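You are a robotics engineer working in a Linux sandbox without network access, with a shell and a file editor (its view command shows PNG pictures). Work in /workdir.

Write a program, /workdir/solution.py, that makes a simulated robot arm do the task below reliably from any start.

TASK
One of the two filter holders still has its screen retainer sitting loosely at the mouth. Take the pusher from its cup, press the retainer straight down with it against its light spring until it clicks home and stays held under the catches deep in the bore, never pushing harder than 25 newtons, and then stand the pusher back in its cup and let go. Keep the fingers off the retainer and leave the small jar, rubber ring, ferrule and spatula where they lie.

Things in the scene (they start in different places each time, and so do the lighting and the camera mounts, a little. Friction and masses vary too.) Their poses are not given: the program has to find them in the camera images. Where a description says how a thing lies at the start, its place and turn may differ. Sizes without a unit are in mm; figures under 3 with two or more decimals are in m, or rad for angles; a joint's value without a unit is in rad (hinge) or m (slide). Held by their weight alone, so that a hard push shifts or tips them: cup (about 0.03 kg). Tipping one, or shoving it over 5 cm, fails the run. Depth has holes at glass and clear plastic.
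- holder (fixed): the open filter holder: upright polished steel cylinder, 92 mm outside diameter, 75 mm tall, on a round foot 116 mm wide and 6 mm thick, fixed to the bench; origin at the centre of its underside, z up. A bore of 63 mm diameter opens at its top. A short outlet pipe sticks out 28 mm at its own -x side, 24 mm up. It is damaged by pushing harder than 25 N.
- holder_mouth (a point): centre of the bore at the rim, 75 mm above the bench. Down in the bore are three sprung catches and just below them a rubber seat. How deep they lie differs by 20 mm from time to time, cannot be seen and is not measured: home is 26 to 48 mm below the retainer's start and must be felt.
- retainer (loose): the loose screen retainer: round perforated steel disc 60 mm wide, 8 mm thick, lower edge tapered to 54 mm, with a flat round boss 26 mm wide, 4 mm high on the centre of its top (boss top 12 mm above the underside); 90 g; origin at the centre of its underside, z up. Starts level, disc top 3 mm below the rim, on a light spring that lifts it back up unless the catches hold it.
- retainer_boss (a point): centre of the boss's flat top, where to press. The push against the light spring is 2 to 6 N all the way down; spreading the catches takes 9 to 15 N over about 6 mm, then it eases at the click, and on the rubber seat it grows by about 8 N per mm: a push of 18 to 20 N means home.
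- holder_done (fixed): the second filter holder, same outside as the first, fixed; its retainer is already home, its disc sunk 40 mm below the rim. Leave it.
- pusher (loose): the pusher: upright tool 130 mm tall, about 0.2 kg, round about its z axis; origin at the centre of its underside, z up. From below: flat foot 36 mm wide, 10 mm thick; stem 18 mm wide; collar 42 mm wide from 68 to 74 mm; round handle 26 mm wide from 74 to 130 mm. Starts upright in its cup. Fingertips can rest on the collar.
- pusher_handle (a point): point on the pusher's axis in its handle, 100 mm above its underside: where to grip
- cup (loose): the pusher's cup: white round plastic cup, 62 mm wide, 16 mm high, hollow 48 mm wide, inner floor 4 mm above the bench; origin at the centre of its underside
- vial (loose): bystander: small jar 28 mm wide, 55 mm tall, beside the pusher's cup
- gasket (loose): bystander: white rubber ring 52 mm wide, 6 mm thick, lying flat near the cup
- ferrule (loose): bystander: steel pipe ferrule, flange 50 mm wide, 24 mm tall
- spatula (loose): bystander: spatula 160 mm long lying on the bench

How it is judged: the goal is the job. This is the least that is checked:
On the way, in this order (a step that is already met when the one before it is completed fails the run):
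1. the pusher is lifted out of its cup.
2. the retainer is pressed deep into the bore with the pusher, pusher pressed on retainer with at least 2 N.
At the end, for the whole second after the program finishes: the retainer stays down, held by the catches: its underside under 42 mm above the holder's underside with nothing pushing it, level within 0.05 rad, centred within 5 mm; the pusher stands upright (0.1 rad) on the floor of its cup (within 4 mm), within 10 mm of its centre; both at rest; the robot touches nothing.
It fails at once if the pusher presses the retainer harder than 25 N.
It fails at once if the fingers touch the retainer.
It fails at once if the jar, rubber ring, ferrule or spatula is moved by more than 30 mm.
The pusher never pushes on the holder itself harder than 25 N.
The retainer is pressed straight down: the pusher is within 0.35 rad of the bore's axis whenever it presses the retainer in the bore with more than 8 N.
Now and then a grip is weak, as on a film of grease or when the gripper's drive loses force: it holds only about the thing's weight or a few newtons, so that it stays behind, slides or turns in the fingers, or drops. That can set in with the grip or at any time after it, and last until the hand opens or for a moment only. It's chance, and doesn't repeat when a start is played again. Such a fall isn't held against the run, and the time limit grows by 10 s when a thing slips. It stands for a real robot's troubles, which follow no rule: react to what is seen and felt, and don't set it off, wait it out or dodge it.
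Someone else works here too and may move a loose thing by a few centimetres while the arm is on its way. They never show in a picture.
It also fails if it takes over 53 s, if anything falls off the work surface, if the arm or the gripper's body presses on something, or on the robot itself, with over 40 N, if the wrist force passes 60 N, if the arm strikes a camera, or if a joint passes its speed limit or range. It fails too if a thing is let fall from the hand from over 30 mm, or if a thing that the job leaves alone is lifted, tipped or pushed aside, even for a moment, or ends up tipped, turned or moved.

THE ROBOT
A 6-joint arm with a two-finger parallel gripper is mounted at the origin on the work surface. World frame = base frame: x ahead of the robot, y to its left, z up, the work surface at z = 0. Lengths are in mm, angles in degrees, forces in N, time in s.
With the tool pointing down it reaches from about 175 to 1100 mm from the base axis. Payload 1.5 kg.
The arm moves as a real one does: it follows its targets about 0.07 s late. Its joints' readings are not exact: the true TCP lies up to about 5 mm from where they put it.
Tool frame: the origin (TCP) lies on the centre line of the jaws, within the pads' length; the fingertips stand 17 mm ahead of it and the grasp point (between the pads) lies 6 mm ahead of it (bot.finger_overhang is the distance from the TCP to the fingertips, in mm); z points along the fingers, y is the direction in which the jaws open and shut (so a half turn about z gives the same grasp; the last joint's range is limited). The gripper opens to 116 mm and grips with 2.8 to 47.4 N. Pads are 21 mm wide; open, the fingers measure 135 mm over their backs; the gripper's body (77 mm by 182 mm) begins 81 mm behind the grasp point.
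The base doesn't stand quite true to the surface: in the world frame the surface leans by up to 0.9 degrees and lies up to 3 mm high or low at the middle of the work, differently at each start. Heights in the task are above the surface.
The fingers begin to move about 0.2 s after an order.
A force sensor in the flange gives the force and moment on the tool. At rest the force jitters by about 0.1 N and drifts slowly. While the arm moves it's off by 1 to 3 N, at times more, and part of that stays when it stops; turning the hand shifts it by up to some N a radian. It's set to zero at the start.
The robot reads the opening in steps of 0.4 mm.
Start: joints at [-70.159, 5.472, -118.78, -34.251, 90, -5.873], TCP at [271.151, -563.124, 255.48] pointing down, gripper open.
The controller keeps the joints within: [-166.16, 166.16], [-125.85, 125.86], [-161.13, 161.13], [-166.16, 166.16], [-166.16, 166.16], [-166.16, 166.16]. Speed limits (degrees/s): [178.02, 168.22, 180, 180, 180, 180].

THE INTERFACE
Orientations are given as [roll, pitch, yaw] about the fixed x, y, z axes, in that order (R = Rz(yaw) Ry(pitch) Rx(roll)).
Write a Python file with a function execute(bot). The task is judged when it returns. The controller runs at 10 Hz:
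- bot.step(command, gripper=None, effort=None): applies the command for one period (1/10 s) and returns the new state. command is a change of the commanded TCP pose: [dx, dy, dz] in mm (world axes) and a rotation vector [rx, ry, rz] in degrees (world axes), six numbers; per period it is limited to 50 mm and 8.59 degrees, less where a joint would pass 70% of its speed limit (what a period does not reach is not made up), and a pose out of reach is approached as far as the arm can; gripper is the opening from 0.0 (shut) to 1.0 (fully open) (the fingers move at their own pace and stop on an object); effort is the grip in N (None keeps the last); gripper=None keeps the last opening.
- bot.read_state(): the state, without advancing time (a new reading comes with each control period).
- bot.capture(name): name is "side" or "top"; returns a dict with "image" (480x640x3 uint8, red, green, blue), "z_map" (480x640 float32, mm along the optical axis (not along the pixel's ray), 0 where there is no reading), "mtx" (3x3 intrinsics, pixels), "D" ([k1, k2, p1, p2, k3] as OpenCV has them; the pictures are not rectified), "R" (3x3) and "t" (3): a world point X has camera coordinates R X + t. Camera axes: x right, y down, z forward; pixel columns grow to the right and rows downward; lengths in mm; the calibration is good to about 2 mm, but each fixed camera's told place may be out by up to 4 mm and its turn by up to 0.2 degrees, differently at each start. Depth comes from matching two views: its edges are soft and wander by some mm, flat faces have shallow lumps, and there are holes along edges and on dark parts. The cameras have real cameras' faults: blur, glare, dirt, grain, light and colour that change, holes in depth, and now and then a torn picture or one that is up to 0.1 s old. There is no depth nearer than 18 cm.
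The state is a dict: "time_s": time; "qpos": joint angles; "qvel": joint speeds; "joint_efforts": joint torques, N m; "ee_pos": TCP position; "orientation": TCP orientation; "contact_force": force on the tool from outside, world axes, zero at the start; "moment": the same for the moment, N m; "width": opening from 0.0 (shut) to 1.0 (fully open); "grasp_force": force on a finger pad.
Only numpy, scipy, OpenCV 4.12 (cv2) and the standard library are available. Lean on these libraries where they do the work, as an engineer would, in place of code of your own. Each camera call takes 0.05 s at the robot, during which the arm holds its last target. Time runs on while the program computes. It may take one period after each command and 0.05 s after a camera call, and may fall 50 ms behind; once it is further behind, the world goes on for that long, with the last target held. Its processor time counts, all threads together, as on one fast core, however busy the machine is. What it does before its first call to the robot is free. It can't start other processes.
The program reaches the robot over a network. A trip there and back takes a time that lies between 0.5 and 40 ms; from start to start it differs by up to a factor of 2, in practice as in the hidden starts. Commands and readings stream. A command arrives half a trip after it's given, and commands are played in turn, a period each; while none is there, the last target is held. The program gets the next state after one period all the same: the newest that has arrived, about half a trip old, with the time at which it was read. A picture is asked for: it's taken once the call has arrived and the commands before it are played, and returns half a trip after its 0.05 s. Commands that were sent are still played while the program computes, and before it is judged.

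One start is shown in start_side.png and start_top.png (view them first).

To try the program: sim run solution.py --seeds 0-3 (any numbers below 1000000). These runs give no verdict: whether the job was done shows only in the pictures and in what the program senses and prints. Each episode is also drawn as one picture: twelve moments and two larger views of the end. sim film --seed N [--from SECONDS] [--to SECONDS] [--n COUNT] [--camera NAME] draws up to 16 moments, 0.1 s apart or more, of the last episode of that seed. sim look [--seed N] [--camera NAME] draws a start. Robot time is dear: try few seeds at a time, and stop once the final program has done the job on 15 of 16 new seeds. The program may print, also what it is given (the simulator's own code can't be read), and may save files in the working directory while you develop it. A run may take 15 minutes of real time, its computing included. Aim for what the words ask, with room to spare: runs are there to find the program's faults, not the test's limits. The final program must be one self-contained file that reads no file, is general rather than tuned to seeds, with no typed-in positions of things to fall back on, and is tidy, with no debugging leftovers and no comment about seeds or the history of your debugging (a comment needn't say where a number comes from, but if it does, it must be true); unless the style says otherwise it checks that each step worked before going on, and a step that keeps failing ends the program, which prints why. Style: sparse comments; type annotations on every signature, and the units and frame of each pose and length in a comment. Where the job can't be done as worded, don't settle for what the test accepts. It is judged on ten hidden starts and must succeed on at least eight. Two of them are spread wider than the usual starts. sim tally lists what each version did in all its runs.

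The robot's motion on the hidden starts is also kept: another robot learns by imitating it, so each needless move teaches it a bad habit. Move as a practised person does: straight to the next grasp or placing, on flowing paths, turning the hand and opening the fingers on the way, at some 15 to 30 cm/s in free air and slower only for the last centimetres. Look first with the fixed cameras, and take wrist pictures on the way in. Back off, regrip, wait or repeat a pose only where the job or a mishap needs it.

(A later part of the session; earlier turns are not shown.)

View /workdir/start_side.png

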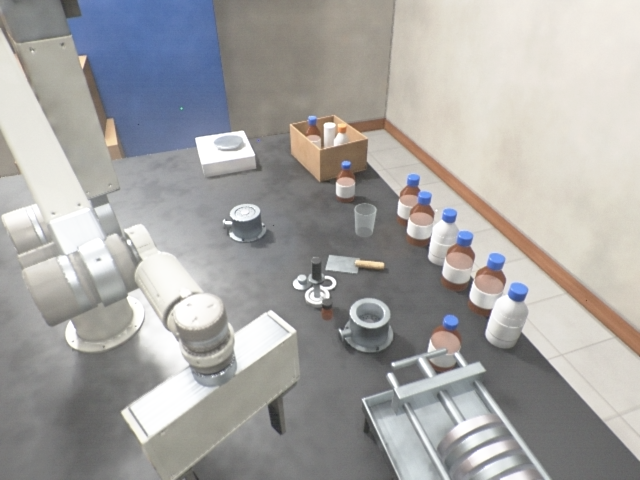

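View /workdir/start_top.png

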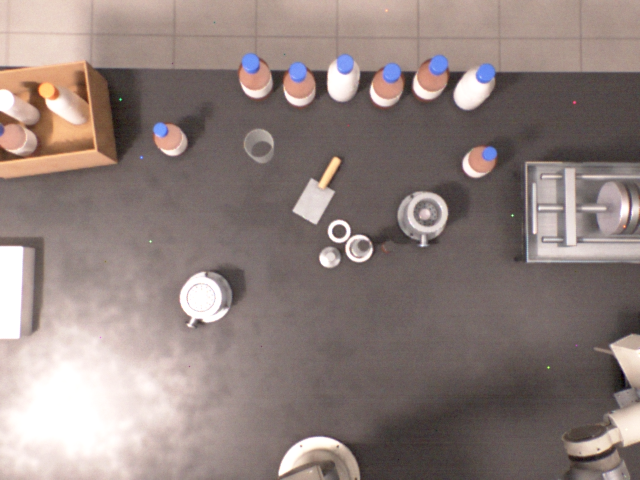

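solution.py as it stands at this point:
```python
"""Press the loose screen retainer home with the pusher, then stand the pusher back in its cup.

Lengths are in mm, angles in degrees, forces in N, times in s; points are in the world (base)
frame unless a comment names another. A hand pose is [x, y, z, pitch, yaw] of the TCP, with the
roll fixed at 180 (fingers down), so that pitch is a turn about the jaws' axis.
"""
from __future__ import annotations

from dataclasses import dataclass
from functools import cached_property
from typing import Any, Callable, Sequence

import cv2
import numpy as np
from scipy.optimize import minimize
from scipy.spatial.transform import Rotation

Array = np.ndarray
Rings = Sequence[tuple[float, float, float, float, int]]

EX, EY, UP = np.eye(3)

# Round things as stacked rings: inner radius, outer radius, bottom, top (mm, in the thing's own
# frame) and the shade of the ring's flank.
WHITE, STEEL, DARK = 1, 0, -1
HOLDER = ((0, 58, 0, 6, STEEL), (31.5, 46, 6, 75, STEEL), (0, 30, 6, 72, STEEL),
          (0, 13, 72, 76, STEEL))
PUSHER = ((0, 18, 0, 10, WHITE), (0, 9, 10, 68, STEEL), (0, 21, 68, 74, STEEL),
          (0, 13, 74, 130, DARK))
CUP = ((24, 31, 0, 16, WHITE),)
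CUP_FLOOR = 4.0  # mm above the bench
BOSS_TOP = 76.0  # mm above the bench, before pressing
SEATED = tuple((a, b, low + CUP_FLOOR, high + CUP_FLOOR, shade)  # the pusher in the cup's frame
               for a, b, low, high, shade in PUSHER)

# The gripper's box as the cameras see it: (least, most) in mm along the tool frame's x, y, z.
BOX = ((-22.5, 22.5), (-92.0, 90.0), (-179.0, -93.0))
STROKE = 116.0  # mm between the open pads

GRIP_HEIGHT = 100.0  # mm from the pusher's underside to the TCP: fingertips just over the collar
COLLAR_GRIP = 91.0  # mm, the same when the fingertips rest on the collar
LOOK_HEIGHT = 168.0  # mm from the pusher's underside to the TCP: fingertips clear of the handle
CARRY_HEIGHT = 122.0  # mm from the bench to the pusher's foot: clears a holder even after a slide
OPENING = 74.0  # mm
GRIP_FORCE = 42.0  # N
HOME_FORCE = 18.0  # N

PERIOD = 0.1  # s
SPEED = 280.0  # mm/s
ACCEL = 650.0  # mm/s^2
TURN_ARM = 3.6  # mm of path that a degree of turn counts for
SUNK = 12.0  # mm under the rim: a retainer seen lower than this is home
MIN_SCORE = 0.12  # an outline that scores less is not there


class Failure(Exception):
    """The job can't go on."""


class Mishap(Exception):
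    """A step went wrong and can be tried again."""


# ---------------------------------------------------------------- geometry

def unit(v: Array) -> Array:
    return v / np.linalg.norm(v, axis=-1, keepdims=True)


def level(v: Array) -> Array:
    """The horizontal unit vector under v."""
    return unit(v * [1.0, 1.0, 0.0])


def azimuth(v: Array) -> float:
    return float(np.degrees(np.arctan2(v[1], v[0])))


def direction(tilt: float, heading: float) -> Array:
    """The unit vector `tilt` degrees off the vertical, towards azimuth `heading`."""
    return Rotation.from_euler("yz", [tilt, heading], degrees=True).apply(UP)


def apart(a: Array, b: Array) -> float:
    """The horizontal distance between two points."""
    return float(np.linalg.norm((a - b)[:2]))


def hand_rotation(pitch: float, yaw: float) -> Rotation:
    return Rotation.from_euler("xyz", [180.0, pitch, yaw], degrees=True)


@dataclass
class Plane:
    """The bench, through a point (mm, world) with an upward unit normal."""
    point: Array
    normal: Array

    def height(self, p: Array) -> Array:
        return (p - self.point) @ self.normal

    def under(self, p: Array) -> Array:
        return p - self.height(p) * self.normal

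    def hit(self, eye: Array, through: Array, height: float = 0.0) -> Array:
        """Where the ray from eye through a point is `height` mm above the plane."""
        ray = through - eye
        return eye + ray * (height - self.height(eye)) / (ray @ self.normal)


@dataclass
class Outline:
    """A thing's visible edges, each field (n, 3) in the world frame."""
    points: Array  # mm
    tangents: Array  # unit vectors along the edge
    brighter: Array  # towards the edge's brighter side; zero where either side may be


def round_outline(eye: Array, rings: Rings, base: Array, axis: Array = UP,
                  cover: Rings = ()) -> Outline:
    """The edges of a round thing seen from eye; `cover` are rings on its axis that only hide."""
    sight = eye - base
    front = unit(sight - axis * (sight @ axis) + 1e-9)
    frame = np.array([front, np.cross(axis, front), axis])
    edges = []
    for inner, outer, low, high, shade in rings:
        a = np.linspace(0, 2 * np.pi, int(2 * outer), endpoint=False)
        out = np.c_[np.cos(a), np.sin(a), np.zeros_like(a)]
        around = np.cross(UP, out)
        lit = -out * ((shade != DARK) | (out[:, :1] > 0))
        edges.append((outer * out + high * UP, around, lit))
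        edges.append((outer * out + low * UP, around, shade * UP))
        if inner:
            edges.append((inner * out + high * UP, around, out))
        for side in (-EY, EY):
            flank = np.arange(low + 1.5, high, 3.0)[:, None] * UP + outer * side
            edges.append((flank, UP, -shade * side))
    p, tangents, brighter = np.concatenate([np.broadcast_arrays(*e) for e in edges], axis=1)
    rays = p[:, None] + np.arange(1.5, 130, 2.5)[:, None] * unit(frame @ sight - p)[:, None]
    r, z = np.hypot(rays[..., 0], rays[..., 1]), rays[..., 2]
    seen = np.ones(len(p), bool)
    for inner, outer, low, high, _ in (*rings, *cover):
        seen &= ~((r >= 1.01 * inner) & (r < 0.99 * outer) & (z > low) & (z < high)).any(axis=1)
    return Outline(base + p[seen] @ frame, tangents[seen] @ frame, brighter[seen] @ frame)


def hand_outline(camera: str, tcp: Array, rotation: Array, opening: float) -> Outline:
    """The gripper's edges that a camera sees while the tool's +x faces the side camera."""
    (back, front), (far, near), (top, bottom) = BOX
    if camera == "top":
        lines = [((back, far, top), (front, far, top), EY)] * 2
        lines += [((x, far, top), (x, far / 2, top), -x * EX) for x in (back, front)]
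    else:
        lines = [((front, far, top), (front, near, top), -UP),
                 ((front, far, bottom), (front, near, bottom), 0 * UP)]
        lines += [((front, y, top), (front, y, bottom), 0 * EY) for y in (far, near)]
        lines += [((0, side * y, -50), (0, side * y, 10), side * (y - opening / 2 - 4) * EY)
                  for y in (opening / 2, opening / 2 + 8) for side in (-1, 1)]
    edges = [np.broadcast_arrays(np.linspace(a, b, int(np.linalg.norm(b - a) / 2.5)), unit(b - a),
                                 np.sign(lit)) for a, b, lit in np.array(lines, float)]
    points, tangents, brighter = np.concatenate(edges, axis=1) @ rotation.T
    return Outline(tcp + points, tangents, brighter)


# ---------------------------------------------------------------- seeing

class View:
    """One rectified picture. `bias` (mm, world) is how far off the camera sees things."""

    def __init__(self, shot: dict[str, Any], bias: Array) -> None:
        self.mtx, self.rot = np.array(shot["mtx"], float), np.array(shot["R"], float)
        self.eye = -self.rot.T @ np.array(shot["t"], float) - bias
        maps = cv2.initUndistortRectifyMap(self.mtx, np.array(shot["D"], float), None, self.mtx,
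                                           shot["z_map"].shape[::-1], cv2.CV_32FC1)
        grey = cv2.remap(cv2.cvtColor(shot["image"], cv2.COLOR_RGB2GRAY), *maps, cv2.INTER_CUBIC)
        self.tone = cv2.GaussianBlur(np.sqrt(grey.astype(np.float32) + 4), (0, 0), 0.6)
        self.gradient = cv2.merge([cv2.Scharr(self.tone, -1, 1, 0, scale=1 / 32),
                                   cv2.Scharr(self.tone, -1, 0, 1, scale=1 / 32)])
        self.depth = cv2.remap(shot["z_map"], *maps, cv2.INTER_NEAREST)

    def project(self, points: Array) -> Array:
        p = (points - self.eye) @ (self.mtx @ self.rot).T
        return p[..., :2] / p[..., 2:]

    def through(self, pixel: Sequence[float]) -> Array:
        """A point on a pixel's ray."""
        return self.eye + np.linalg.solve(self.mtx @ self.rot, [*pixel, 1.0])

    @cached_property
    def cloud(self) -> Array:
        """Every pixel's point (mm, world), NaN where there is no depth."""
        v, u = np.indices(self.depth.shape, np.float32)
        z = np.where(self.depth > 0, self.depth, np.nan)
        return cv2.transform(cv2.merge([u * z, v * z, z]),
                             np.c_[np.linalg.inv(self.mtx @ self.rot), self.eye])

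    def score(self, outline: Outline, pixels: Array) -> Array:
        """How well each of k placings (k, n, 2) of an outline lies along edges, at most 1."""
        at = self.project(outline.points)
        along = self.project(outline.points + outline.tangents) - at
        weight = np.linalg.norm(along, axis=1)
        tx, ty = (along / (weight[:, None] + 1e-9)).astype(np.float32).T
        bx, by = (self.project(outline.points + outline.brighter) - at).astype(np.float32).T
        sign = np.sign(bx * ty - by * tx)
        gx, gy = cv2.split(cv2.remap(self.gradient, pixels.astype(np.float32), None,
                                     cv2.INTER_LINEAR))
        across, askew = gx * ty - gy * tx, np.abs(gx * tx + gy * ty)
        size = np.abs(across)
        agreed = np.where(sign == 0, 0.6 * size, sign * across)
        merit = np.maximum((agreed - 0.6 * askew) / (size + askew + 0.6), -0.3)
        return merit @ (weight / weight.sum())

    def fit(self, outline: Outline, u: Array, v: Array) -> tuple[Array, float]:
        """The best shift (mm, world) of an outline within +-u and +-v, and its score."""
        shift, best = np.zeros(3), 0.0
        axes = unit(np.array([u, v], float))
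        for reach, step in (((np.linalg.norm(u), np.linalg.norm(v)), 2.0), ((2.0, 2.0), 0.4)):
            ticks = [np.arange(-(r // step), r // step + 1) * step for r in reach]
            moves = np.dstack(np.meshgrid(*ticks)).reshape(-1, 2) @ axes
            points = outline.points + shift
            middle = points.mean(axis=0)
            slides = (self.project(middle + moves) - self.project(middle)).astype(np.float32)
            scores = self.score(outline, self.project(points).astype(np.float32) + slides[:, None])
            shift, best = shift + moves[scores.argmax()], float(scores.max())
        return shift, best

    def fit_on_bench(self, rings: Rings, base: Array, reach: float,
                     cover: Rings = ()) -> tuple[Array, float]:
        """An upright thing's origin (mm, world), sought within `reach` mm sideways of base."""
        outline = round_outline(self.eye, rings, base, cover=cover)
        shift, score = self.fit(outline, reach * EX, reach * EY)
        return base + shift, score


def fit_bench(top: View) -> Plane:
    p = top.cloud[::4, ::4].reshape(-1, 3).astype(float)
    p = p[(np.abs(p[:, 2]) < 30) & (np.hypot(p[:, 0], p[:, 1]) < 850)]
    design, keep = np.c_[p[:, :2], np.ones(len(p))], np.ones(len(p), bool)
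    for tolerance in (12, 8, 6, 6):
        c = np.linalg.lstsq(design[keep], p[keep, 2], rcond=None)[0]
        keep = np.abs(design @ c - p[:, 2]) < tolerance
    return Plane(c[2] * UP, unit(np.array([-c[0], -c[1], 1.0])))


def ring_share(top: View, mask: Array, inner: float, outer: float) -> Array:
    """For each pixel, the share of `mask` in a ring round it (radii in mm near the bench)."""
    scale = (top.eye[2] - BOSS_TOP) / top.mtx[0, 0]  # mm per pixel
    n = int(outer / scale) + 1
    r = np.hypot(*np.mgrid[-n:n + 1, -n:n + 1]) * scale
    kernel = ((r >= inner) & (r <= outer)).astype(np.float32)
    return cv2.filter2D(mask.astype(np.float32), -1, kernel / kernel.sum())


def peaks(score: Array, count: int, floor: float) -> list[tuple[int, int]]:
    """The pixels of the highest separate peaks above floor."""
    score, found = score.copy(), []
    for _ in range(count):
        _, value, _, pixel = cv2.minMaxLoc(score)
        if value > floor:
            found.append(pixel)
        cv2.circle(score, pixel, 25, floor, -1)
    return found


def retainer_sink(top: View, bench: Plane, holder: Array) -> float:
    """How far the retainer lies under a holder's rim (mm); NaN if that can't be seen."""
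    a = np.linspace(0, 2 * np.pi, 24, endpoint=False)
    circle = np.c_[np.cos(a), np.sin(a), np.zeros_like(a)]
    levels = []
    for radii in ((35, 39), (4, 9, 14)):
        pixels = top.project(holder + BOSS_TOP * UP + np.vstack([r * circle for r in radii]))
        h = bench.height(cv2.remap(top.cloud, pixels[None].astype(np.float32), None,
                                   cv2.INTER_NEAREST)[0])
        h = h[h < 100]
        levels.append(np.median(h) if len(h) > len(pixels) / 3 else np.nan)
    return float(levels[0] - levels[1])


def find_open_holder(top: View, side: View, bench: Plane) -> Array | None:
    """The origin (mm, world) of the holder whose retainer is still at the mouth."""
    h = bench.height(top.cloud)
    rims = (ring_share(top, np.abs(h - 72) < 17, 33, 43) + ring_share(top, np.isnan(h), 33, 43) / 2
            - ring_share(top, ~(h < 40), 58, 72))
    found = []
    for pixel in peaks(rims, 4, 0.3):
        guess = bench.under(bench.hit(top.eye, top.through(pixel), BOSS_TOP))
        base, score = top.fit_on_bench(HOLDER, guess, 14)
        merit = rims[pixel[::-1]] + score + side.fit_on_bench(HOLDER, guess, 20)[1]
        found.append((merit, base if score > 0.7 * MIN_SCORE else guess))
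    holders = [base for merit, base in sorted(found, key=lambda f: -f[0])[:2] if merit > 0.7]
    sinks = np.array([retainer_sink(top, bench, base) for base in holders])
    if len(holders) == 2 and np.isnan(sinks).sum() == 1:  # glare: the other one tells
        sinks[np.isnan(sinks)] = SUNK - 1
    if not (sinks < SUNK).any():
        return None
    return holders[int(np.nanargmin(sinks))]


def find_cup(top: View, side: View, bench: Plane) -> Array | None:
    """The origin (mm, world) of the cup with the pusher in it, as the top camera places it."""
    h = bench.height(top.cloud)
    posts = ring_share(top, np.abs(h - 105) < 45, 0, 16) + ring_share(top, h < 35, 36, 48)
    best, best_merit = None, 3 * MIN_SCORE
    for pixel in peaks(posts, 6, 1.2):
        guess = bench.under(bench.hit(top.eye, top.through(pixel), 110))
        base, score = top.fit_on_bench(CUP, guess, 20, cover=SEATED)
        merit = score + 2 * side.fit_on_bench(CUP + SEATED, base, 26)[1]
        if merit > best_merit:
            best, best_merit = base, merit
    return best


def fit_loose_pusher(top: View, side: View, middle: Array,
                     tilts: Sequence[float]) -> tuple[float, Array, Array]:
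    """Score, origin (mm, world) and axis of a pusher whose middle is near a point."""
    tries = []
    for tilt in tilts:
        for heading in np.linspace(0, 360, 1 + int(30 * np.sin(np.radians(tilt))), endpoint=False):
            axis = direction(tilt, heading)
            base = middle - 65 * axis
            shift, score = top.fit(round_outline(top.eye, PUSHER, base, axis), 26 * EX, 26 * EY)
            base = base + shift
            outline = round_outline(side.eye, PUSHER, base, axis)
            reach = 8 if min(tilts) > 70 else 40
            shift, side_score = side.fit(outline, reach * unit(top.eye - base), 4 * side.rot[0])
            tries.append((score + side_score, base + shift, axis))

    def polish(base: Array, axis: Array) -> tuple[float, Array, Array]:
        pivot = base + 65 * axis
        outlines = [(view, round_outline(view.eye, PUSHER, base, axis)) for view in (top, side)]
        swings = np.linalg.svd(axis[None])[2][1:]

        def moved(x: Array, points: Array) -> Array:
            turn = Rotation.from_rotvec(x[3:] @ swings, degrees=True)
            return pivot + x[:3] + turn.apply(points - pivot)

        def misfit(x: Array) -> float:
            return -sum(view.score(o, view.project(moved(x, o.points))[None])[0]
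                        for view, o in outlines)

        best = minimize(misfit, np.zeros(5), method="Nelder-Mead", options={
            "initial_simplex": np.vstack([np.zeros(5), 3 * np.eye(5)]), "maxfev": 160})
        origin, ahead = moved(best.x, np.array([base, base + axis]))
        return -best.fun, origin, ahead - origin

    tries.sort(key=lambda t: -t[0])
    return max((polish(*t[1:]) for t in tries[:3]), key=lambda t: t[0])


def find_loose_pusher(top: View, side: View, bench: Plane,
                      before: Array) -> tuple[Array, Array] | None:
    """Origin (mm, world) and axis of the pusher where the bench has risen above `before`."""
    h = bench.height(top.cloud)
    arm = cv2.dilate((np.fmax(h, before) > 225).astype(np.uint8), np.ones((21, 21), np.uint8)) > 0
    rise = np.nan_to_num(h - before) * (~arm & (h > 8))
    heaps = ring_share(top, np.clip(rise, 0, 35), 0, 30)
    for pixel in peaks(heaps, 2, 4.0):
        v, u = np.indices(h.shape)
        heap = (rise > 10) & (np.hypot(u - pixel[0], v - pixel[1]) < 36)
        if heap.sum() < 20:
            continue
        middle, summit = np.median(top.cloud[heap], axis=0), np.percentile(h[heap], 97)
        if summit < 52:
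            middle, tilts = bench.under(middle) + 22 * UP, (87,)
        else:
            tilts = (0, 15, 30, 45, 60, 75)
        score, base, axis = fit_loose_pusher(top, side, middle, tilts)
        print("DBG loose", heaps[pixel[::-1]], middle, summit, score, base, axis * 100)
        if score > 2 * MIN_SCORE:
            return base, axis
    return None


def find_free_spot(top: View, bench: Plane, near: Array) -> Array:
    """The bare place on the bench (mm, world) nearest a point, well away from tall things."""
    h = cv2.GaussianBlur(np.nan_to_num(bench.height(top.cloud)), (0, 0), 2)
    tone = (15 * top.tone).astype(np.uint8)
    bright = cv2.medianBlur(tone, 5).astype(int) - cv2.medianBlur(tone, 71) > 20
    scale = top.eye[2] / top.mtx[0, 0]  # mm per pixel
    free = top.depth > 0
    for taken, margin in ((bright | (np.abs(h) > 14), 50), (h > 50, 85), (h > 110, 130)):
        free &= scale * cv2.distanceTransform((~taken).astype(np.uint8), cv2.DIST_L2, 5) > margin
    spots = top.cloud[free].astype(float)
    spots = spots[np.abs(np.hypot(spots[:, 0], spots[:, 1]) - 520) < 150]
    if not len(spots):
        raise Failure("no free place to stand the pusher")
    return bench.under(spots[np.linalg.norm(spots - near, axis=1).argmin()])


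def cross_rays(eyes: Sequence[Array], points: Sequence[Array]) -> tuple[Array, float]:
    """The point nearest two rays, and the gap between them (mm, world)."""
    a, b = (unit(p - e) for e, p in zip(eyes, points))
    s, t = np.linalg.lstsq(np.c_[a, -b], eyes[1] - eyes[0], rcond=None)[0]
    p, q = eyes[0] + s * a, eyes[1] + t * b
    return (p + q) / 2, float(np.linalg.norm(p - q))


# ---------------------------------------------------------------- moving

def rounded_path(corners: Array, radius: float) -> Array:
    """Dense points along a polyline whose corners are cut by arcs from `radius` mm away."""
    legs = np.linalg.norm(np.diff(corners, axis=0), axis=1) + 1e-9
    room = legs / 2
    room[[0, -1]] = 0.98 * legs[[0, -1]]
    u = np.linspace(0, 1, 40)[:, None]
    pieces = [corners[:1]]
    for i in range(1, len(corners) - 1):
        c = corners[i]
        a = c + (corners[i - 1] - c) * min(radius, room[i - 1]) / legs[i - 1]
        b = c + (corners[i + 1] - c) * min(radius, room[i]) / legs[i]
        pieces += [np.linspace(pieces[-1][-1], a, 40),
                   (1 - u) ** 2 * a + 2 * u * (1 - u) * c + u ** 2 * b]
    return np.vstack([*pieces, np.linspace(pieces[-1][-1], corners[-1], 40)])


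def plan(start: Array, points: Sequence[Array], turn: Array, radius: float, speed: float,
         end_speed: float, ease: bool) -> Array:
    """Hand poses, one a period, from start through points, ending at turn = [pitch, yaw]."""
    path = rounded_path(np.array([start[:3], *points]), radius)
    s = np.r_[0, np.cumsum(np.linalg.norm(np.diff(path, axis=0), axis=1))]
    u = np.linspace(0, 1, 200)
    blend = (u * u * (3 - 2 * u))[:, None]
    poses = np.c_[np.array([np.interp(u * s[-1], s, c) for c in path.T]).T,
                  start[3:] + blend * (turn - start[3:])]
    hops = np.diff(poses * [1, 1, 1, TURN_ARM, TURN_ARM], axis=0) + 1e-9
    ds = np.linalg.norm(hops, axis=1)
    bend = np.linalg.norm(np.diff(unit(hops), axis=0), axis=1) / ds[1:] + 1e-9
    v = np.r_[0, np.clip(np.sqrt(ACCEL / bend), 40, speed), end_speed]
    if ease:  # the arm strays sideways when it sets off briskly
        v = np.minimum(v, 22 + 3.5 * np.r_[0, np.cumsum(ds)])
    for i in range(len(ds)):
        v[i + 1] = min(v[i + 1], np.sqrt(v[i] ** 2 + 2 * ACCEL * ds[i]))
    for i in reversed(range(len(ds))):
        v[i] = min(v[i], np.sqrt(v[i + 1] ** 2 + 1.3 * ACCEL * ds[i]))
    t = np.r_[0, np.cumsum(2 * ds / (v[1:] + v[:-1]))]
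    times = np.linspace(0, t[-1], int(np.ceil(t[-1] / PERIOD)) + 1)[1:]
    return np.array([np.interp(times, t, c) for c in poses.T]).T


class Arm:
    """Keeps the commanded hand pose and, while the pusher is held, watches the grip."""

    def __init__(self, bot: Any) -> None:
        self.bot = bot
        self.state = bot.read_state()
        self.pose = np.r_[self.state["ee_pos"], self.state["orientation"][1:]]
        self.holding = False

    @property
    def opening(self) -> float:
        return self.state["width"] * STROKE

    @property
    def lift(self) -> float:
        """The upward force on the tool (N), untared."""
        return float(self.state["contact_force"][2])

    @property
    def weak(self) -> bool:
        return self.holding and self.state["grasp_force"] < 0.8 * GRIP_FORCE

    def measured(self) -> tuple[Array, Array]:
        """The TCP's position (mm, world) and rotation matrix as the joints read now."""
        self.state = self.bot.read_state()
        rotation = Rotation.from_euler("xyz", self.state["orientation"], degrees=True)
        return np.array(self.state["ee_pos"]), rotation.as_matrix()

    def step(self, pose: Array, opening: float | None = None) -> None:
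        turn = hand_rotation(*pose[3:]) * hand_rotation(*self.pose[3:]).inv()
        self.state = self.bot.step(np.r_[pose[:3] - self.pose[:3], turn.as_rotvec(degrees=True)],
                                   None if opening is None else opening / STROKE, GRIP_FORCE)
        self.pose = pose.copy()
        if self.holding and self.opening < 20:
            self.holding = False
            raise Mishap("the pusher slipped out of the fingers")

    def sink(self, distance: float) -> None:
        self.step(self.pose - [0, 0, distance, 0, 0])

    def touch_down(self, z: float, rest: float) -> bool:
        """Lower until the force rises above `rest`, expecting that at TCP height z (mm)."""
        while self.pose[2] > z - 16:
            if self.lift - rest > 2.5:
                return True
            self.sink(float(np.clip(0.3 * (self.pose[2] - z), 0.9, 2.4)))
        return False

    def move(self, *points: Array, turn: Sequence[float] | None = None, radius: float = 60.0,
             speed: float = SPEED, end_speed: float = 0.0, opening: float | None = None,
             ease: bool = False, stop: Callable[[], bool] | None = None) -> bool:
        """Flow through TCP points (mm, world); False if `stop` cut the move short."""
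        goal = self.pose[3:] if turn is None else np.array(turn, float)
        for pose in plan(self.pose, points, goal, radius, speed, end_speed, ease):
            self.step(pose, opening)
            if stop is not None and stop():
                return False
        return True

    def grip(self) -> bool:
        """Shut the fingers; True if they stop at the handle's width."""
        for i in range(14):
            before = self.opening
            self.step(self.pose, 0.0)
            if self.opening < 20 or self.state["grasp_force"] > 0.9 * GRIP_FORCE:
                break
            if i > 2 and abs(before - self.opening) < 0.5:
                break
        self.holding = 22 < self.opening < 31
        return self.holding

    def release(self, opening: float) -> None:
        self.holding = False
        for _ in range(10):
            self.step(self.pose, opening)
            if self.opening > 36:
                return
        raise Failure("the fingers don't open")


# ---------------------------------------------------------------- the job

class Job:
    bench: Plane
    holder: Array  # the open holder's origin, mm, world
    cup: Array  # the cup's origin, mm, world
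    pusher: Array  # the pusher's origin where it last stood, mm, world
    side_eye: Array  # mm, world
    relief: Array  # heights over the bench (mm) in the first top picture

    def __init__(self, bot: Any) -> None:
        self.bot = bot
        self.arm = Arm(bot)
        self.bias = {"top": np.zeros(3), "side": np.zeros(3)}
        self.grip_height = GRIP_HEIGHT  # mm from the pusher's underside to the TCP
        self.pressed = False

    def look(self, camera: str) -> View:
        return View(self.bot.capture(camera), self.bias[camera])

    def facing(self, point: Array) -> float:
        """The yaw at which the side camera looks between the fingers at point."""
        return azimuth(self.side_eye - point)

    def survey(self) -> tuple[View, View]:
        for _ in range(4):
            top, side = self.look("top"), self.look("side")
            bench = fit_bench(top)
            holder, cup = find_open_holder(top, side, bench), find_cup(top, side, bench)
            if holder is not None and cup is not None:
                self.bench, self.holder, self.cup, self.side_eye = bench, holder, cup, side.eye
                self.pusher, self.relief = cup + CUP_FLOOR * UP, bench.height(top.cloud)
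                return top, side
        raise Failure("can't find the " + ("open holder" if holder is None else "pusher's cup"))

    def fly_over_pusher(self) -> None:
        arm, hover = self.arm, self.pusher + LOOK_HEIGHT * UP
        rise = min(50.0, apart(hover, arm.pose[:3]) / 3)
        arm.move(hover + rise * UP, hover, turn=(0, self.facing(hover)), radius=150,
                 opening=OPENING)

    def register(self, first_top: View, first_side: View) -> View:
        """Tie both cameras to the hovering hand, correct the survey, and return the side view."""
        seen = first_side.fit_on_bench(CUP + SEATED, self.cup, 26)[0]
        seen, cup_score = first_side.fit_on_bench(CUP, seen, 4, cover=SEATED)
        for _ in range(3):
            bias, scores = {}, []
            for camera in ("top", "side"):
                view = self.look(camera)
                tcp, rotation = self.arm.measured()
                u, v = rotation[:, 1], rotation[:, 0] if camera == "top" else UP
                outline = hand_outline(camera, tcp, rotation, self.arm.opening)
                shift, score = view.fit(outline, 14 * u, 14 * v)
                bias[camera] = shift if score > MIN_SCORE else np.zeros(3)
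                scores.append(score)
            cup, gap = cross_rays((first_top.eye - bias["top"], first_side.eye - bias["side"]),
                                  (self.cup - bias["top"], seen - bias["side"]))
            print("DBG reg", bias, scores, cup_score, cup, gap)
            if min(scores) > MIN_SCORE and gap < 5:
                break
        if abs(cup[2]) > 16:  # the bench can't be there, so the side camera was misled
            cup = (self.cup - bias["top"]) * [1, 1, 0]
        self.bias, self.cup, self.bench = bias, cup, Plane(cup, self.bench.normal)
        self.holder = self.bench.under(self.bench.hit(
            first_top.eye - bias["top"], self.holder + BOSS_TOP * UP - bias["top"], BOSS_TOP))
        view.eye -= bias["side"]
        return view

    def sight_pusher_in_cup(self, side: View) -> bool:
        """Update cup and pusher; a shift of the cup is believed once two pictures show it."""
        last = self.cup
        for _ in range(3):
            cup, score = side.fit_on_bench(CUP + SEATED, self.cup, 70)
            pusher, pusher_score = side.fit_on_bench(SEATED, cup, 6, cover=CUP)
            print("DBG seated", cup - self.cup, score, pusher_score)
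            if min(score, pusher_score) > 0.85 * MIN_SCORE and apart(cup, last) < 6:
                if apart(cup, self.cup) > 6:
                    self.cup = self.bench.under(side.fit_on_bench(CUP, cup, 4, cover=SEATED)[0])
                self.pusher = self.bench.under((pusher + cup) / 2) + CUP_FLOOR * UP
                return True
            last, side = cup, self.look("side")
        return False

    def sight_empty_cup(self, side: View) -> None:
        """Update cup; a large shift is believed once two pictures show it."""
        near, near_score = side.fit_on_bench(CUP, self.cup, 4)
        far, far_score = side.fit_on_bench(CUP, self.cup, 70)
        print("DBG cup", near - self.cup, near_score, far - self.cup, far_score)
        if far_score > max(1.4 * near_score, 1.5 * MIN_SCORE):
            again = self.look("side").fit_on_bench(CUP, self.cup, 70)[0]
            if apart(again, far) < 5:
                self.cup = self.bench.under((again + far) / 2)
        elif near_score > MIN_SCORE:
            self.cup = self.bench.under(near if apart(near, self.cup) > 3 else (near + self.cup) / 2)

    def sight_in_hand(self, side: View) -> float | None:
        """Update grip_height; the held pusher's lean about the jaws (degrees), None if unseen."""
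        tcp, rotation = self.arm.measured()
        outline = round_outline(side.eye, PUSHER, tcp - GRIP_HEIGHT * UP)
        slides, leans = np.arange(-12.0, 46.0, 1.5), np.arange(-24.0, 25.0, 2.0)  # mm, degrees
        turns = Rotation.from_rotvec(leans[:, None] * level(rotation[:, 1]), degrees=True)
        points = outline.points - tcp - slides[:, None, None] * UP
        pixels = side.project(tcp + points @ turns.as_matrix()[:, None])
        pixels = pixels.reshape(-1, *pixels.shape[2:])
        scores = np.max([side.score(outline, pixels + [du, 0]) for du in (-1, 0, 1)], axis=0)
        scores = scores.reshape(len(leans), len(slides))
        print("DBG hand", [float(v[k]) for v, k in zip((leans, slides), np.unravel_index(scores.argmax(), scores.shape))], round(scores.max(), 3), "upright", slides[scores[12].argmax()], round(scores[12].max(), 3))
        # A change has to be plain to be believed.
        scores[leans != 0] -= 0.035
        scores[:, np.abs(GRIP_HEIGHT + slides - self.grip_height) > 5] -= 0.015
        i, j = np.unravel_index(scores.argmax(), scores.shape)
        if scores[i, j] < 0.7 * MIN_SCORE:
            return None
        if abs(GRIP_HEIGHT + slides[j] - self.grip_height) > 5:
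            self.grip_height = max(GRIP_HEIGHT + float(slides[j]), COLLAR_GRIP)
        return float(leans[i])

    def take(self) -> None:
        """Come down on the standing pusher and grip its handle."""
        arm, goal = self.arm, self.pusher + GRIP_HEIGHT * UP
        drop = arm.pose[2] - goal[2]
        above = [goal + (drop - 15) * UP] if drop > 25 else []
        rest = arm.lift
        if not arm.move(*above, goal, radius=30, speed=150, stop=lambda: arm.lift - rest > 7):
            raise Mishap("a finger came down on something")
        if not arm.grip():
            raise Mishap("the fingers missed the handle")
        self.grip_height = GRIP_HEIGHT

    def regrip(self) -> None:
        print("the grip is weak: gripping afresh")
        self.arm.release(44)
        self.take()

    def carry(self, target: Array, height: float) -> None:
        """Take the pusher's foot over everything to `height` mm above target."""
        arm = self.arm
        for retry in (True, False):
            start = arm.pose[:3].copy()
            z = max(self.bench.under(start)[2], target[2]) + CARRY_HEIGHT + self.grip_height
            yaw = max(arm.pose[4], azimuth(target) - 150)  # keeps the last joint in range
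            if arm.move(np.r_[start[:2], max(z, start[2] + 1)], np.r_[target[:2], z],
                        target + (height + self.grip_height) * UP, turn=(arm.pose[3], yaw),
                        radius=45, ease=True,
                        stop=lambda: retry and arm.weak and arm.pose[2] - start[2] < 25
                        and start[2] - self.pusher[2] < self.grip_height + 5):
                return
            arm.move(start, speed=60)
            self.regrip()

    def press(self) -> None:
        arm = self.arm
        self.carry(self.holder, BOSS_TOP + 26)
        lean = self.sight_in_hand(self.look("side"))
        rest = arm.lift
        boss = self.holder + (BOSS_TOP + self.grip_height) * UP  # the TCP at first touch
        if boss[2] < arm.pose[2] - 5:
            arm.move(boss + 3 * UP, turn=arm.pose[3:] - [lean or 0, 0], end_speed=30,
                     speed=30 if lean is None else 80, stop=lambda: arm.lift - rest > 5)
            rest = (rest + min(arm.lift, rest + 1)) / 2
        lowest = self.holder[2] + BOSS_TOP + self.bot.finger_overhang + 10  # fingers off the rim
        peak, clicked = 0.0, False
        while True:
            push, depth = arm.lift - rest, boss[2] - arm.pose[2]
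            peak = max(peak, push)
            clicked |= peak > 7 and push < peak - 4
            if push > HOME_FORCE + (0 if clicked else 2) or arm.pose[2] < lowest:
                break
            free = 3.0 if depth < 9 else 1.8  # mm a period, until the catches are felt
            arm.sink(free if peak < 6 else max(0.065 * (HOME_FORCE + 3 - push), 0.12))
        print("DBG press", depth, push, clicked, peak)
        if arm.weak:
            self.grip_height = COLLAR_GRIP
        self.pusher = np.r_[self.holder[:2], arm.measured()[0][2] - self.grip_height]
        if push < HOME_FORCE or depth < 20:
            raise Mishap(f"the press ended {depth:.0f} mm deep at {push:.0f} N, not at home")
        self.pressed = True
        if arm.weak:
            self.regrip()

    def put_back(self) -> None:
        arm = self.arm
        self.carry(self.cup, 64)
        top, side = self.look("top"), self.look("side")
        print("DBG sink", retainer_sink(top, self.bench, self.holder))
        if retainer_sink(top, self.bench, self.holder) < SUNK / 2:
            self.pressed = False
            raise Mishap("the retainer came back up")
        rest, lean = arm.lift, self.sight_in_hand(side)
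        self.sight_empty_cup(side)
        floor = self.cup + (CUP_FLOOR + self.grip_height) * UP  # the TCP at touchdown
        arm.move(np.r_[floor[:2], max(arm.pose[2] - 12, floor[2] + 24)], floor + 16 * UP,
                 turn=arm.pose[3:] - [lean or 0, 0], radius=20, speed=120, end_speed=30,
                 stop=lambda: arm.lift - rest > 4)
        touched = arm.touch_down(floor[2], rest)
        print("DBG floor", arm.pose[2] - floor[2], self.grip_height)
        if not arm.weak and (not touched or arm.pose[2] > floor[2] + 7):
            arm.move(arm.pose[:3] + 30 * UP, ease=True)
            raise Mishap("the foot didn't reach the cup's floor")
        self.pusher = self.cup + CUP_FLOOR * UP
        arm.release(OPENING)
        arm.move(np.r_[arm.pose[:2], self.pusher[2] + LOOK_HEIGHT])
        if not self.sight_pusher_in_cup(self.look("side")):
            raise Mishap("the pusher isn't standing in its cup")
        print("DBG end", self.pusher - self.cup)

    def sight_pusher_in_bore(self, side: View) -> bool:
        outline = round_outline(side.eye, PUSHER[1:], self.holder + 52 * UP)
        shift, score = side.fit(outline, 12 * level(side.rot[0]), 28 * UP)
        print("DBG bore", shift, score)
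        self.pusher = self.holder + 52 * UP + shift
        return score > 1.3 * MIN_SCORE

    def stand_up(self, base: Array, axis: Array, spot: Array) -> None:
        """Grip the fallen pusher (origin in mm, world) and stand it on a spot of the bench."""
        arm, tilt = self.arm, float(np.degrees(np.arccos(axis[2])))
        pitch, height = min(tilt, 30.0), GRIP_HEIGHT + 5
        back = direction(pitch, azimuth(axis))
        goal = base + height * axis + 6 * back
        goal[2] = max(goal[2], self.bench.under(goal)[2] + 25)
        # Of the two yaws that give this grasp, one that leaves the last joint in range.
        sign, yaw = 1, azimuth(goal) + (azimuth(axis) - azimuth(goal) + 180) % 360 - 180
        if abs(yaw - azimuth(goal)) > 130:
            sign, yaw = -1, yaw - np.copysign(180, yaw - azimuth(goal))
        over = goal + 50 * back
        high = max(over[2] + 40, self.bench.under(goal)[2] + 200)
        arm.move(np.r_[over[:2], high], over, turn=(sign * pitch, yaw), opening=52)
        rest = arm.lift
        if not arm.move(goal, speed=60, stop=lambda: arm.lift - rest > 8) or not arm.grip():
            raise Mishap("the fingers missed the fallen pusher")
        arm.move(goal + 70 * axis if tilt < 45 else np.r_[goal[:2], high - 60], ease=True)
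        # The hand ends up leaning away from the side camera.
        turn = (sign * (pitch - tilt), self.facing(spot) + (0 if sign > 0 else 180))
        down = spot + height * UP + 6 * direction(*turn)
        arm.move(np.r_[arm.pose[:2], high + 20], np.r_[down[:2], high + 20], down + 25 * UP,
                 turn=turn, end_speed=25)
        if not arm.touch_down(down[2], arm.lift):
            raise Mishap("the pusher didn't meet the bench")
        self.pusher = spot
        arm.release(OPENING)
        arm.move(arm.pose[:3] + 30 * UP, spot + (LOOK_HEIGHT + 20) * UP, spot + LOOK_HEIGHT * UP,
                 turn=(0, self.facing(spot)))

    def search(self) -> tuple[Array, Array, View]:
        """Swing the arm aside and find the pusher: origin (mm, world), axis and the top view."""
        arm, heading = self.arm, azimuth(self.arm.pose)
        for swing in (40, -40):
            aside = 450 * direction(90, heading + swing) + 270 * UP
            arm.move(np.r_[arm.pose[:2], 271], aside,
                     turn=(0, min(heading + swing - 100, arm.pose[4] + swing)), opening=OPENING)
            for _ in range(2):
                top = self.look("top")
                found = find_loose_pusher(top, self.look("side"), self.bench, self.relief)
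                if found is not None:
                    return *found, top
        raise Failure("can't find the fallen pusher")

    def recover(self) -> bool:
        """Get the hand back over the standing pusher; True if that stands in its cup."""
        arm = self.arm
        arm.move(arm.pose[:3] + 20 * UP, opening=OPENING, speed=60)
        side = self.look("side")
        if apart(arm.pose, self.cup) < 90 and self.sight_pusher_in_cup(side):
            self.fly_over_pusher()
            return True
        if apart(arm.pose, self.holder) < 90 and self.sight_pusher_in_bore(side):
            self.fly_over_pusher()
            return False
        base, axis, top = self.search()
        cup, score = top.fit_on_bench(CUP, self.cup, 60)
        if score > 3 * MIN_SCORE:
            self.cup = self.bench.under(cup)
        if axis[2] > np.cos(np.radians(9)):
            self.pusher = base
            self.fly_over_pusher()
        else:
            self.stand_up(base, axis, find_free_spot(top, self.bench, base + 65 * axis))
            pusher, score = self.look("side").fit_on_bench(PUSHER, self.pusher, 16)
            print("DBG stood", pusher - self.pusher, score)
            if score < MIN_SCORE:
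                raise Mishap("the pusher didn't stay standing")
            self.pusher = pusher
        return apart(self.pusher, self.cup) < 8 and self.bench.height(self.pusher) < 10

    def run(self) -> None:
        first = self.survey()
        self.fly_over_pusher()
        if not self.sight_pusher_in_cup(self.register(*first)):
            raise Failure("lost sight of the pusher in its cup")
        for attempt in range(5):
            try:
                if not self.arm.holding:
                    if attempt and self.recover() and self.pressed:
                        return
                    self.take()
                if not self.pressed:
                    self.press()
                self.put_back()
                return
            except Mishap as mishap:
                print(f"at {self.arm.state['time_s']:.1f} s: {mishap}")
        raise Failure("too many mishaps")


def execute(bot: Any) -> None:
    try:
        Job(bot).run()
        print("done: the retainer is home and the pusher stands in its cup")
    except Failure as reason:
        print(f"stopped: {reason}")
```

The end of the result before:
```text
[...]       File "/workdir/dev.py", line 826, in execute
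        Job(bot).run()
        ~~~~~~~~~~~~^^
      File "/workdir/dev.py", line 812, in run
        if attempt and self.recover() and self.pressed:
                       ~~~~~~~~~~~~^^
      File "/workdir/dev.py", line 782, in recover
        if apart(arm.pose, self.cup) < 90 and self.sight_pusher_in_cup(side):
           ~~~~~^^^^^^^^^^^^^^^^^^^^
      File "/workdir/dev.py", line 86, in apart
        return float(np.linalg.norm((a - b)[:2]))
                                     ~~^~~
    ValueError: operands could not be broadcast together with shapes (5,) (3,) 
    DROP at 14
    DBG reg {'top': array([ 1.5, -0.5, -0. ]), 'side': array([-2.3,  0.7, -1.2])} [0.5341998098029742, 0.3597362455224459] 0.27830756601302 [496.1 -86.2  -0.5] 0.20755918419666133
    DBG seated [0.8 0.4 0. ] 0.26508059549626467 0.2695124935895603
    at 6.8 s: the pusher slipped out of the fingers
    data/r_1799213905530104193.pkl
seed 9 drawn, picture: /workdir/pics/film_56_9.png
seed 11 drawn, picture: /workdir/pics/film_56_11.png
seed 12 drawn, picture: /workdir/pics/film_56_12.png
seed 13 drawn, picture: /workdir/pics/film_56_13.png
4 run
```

```bash
cd /workdir; cat > ed.py <<'E'
s=open('solution.py').read()
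def rep(a,b):
    global s
    assert a in s,a
    s=s.replace(a,b)
def between(a,b,new):
    global s
    i=s.index(a);j=s.index(b,i) if b else len(s);s=s[:i]+new+s[j:]
def save(): open('solution.py','w').write(s)
E
python3 - <<'E'
from ed import *
rep("np.linalg.norm((a - b)[:2])","np.linalg.norm(a[:2] - b[:2])")
rep('''        seen = first_side.fit_on_bench(CUP + SEATED, self.cup, 26)[0]
        seen, cup_score = first_side.fit_on_bench(CUP, seen, 4, cover=SEATED)
''','''        seen, score = first_side.fit_on_bench(CUP + SEATED, self.cup, 26)
        if score < MIN_SCORE:  # the hand may have hidden it at first
            first_side = self.look("side")
            seen, score = first_side.fit_on_bench(CUP + SEATED, self.cup, 26)
        seen = centre_of_cup(first_side, seen)
''')
rep("cup_score, cup, gap","cup, gap")
rep("self.bench.under(side.fit_on_bench(CUP, cup, 4, cover=SEATED)[0])","self.bench.under(centre_of_cup(side, cup))")
rep("def fit_loose_pusher",'''def centre_of_cup(side: View, guess: Array) -> Array:
    """Refine the origin (mm, world) of the cup round the pusher, if enough of the cup shows."""
    cup, score = side.fit_on_bench(CUP, guess, 4, cover=SEATED)
    return cup if score > 1.5 * MIN_SCORE else guess


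def fit_loose_pusher''')
save()
E
(cat solution.py wrap.txt drop.txt; echo "DROPS=[8,10,12,14]") > dev.py; sim run dev.py --seeds 9,11,12
```

```text
seed 9: stopped at 27.94 s: the program stopped with an error, or used up its computing time (27.94 s, 1.07 s of it while the program computed)
  peaks (forces smoothed over 0.04 s; joint_speed as a share of its limit): {'wrist_N': 10.0, 'joint_speed': 0.57}
  printed:
    Traceback (most recent call last):
      File "/workdir/dev.py", line 852, in execute
        try: _execute(s)
             ~~~~~~~~^^^
      File "/workdir/dev.py", line 835, in execute
        Job(bot).run()
        ~~~~~~~~~~~~^^
      File "/workdir/dev.py", line 825, in run
        self.press()
        ~~~~~~~~~~^^
      File "/workdir/dev.py", line 689, in press
        lowest = self.holder[2] + BOSS_TOP + self.bot.finger_overhang + 10  # fingers off the rim
                                             ^^^^^^^^^^^^^^^^^^^^^^^^
    AttributeError: 'Spy' object has no attribute 'finger_overhang'
    DROP at 14
    DBG reg {'top': array([ 5.9, -1.3,  0. ]), 'side': array([-3.9,  0.8, -1.6])} [0.5395741657249142, 0.2828468377173354] [479.9  51.4  -0.5] 2.1401358392205694
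    DBG seated [2. 0. 0.] 0.2007353843493302 0.19216070524615533
    at 7.3 s: the pusher slipped out of the fingers
    DBG bore [-9.9  3.  22.4] -0.028581797676232677
    DBG loose 15.992752 [642.8  52.   19.9] 35.02917609818169 0.19038355567770296 [612.9  -7.9  14.9] [63.  77.5  5.1]
    DBG loose 12.381354 [636.1  44.5  20. ] 35.26842320359571 0.27421155520945895 [601.4   2.3  15.8] [61.5 78.5  6.9]
    DBG stood [0. 4. 0.] 0.16940758420327964
    DBG hand [0.0, 0.0] 0.161 upright 0.0 0.161
    data/r_1799213948594220154.pkl
seed 11: ran (16.03 s, 2.63 s of it while the program computed)
  peaks (forces smoothed over 0.04 s; joint_speed as a share of its limit): {'wrist_N': 3.13, 'joint_speed': 0.31}
  printed:
    DROP at 10
    DBG reg {'top': array([-3.6, -3.5,  0. ]), 'side': array([ 0.8, -0.2, -2. ])} [0.530062821537052, 0.2485738486367373] [529.6 -40.1   0.1] 1.5972296413641949
    DBG seated [ 0.8 -0.4  0. ] 0.11206586525314242 0.16045521253279338
    at 6.5 s: the pusher slipped out of the fingers
    DBG loose 8.789655 [431.4 100.1  20.7] 27.352060474915742 0.1246051774312484 [485.6  39.2  32.6] [-76.4  64.5   3.6]
    DBG loose 4.726059 [ 722.  -540.3   51.9] 119.60927280720823 0.12256161306139515 [ 721.  -488.8  -14.6] [-32.9 -31.9  88.9]
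    DBG loose 9.030299 [431.4 100.1  20.7] 26.060219373987554 0.13428414496307145 [485.3  39.5  38.2] [-75.9  65.1  -1.9]
    DBG loose 8.077107 [426.8 102.4  20.7] 27.91553847994439 0.10799376363824952 [486.8  41.5  30.2] [-77.6  63.    2.9]
    DBG loose 9.575666 [426.7 107.1  20.7] 27.043043036727493 0.10632158360355592 [486.3  38.5  36.4] [-75.8  65.1   4.7]
    stopped: can't find the fallen pusher
    data/r_1799213940565764812.pkl
seed 12: stopped at 36.16 s: the program stopped with an error, or used up its computing time (36.16 s, 1.66 s of it while the program computed)
  peaks (forces smoothed over 0.04 s; joint_speed as a share of its limit): {'wrist_N': 15.7, 'joint_speed': 0.6}
  printed:
    Traceback (most recent call last):
      File "/workdir/dev.py", line 852, in execute
        try: _execute(s)
             ~~~~~~~~^^^
      File "/workdir/dev.py", line 835, in execute
        Job(bot).run()
        ~~~~~~~~~~~~^^
      File "/workdir/dev.py", line 825, in run
        self.press()
        ~~~~~~~~~~^^
      File "/workdir/dev.py", line 689, in press
        lowest = self.holder[2] + BOSS_TOP + self.bot.finger_overhang + 10  # fingers off the rim
                                             ^^^^^^^^^^^^^^^^^^^^^^^^
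    AttributeError: 'Spy' object has no attribute 'finger_overhang'
    DROP at 10
    DBG reg {'top': array([ 0.3, -2.9,  0. ]), 'side': array([-4.6,  2.4, -2. ])} [0.6895366874488682, 0.3490990851188839] [670.6 -18.6   1.5] 0.742443410129322
    DBG seated [0.  1.6 0. ] 0.31627795341494186 0.30107770829182157
    at 6.9 s: the pusher slipped out of the fingers
    DBG loose 14.609979 [521.4 142.2  24.6] 55.47207648681008 0.26961166260959024 [540.9 164.1 -26.7] [-12.3 -70.9  69.5]
    at 14.8 s: the fingers missed the fallen pusher
    DBG loose 15.733057 [516.9 144.6  20.9] 38.583248551284505 0.2770104128185659 [576.9  79.6  20.2] [-78.6  61.   10.2]
    DBG stood [0.4 3.6 0. ] 0.25863004990905825
    DBG hand [4.0, 3.0] 0.229 upright 0.0 0.212
    data/r_1799213951498138062.pkl
seed 9 drawn, picture: /workdir/pics/film_59_9.png
seed 11 drawn, picture: /workdir/pics/film_59_11.png
seed 12 drawn, picture: /workdir/pics/film_59_12.png
3 run
```

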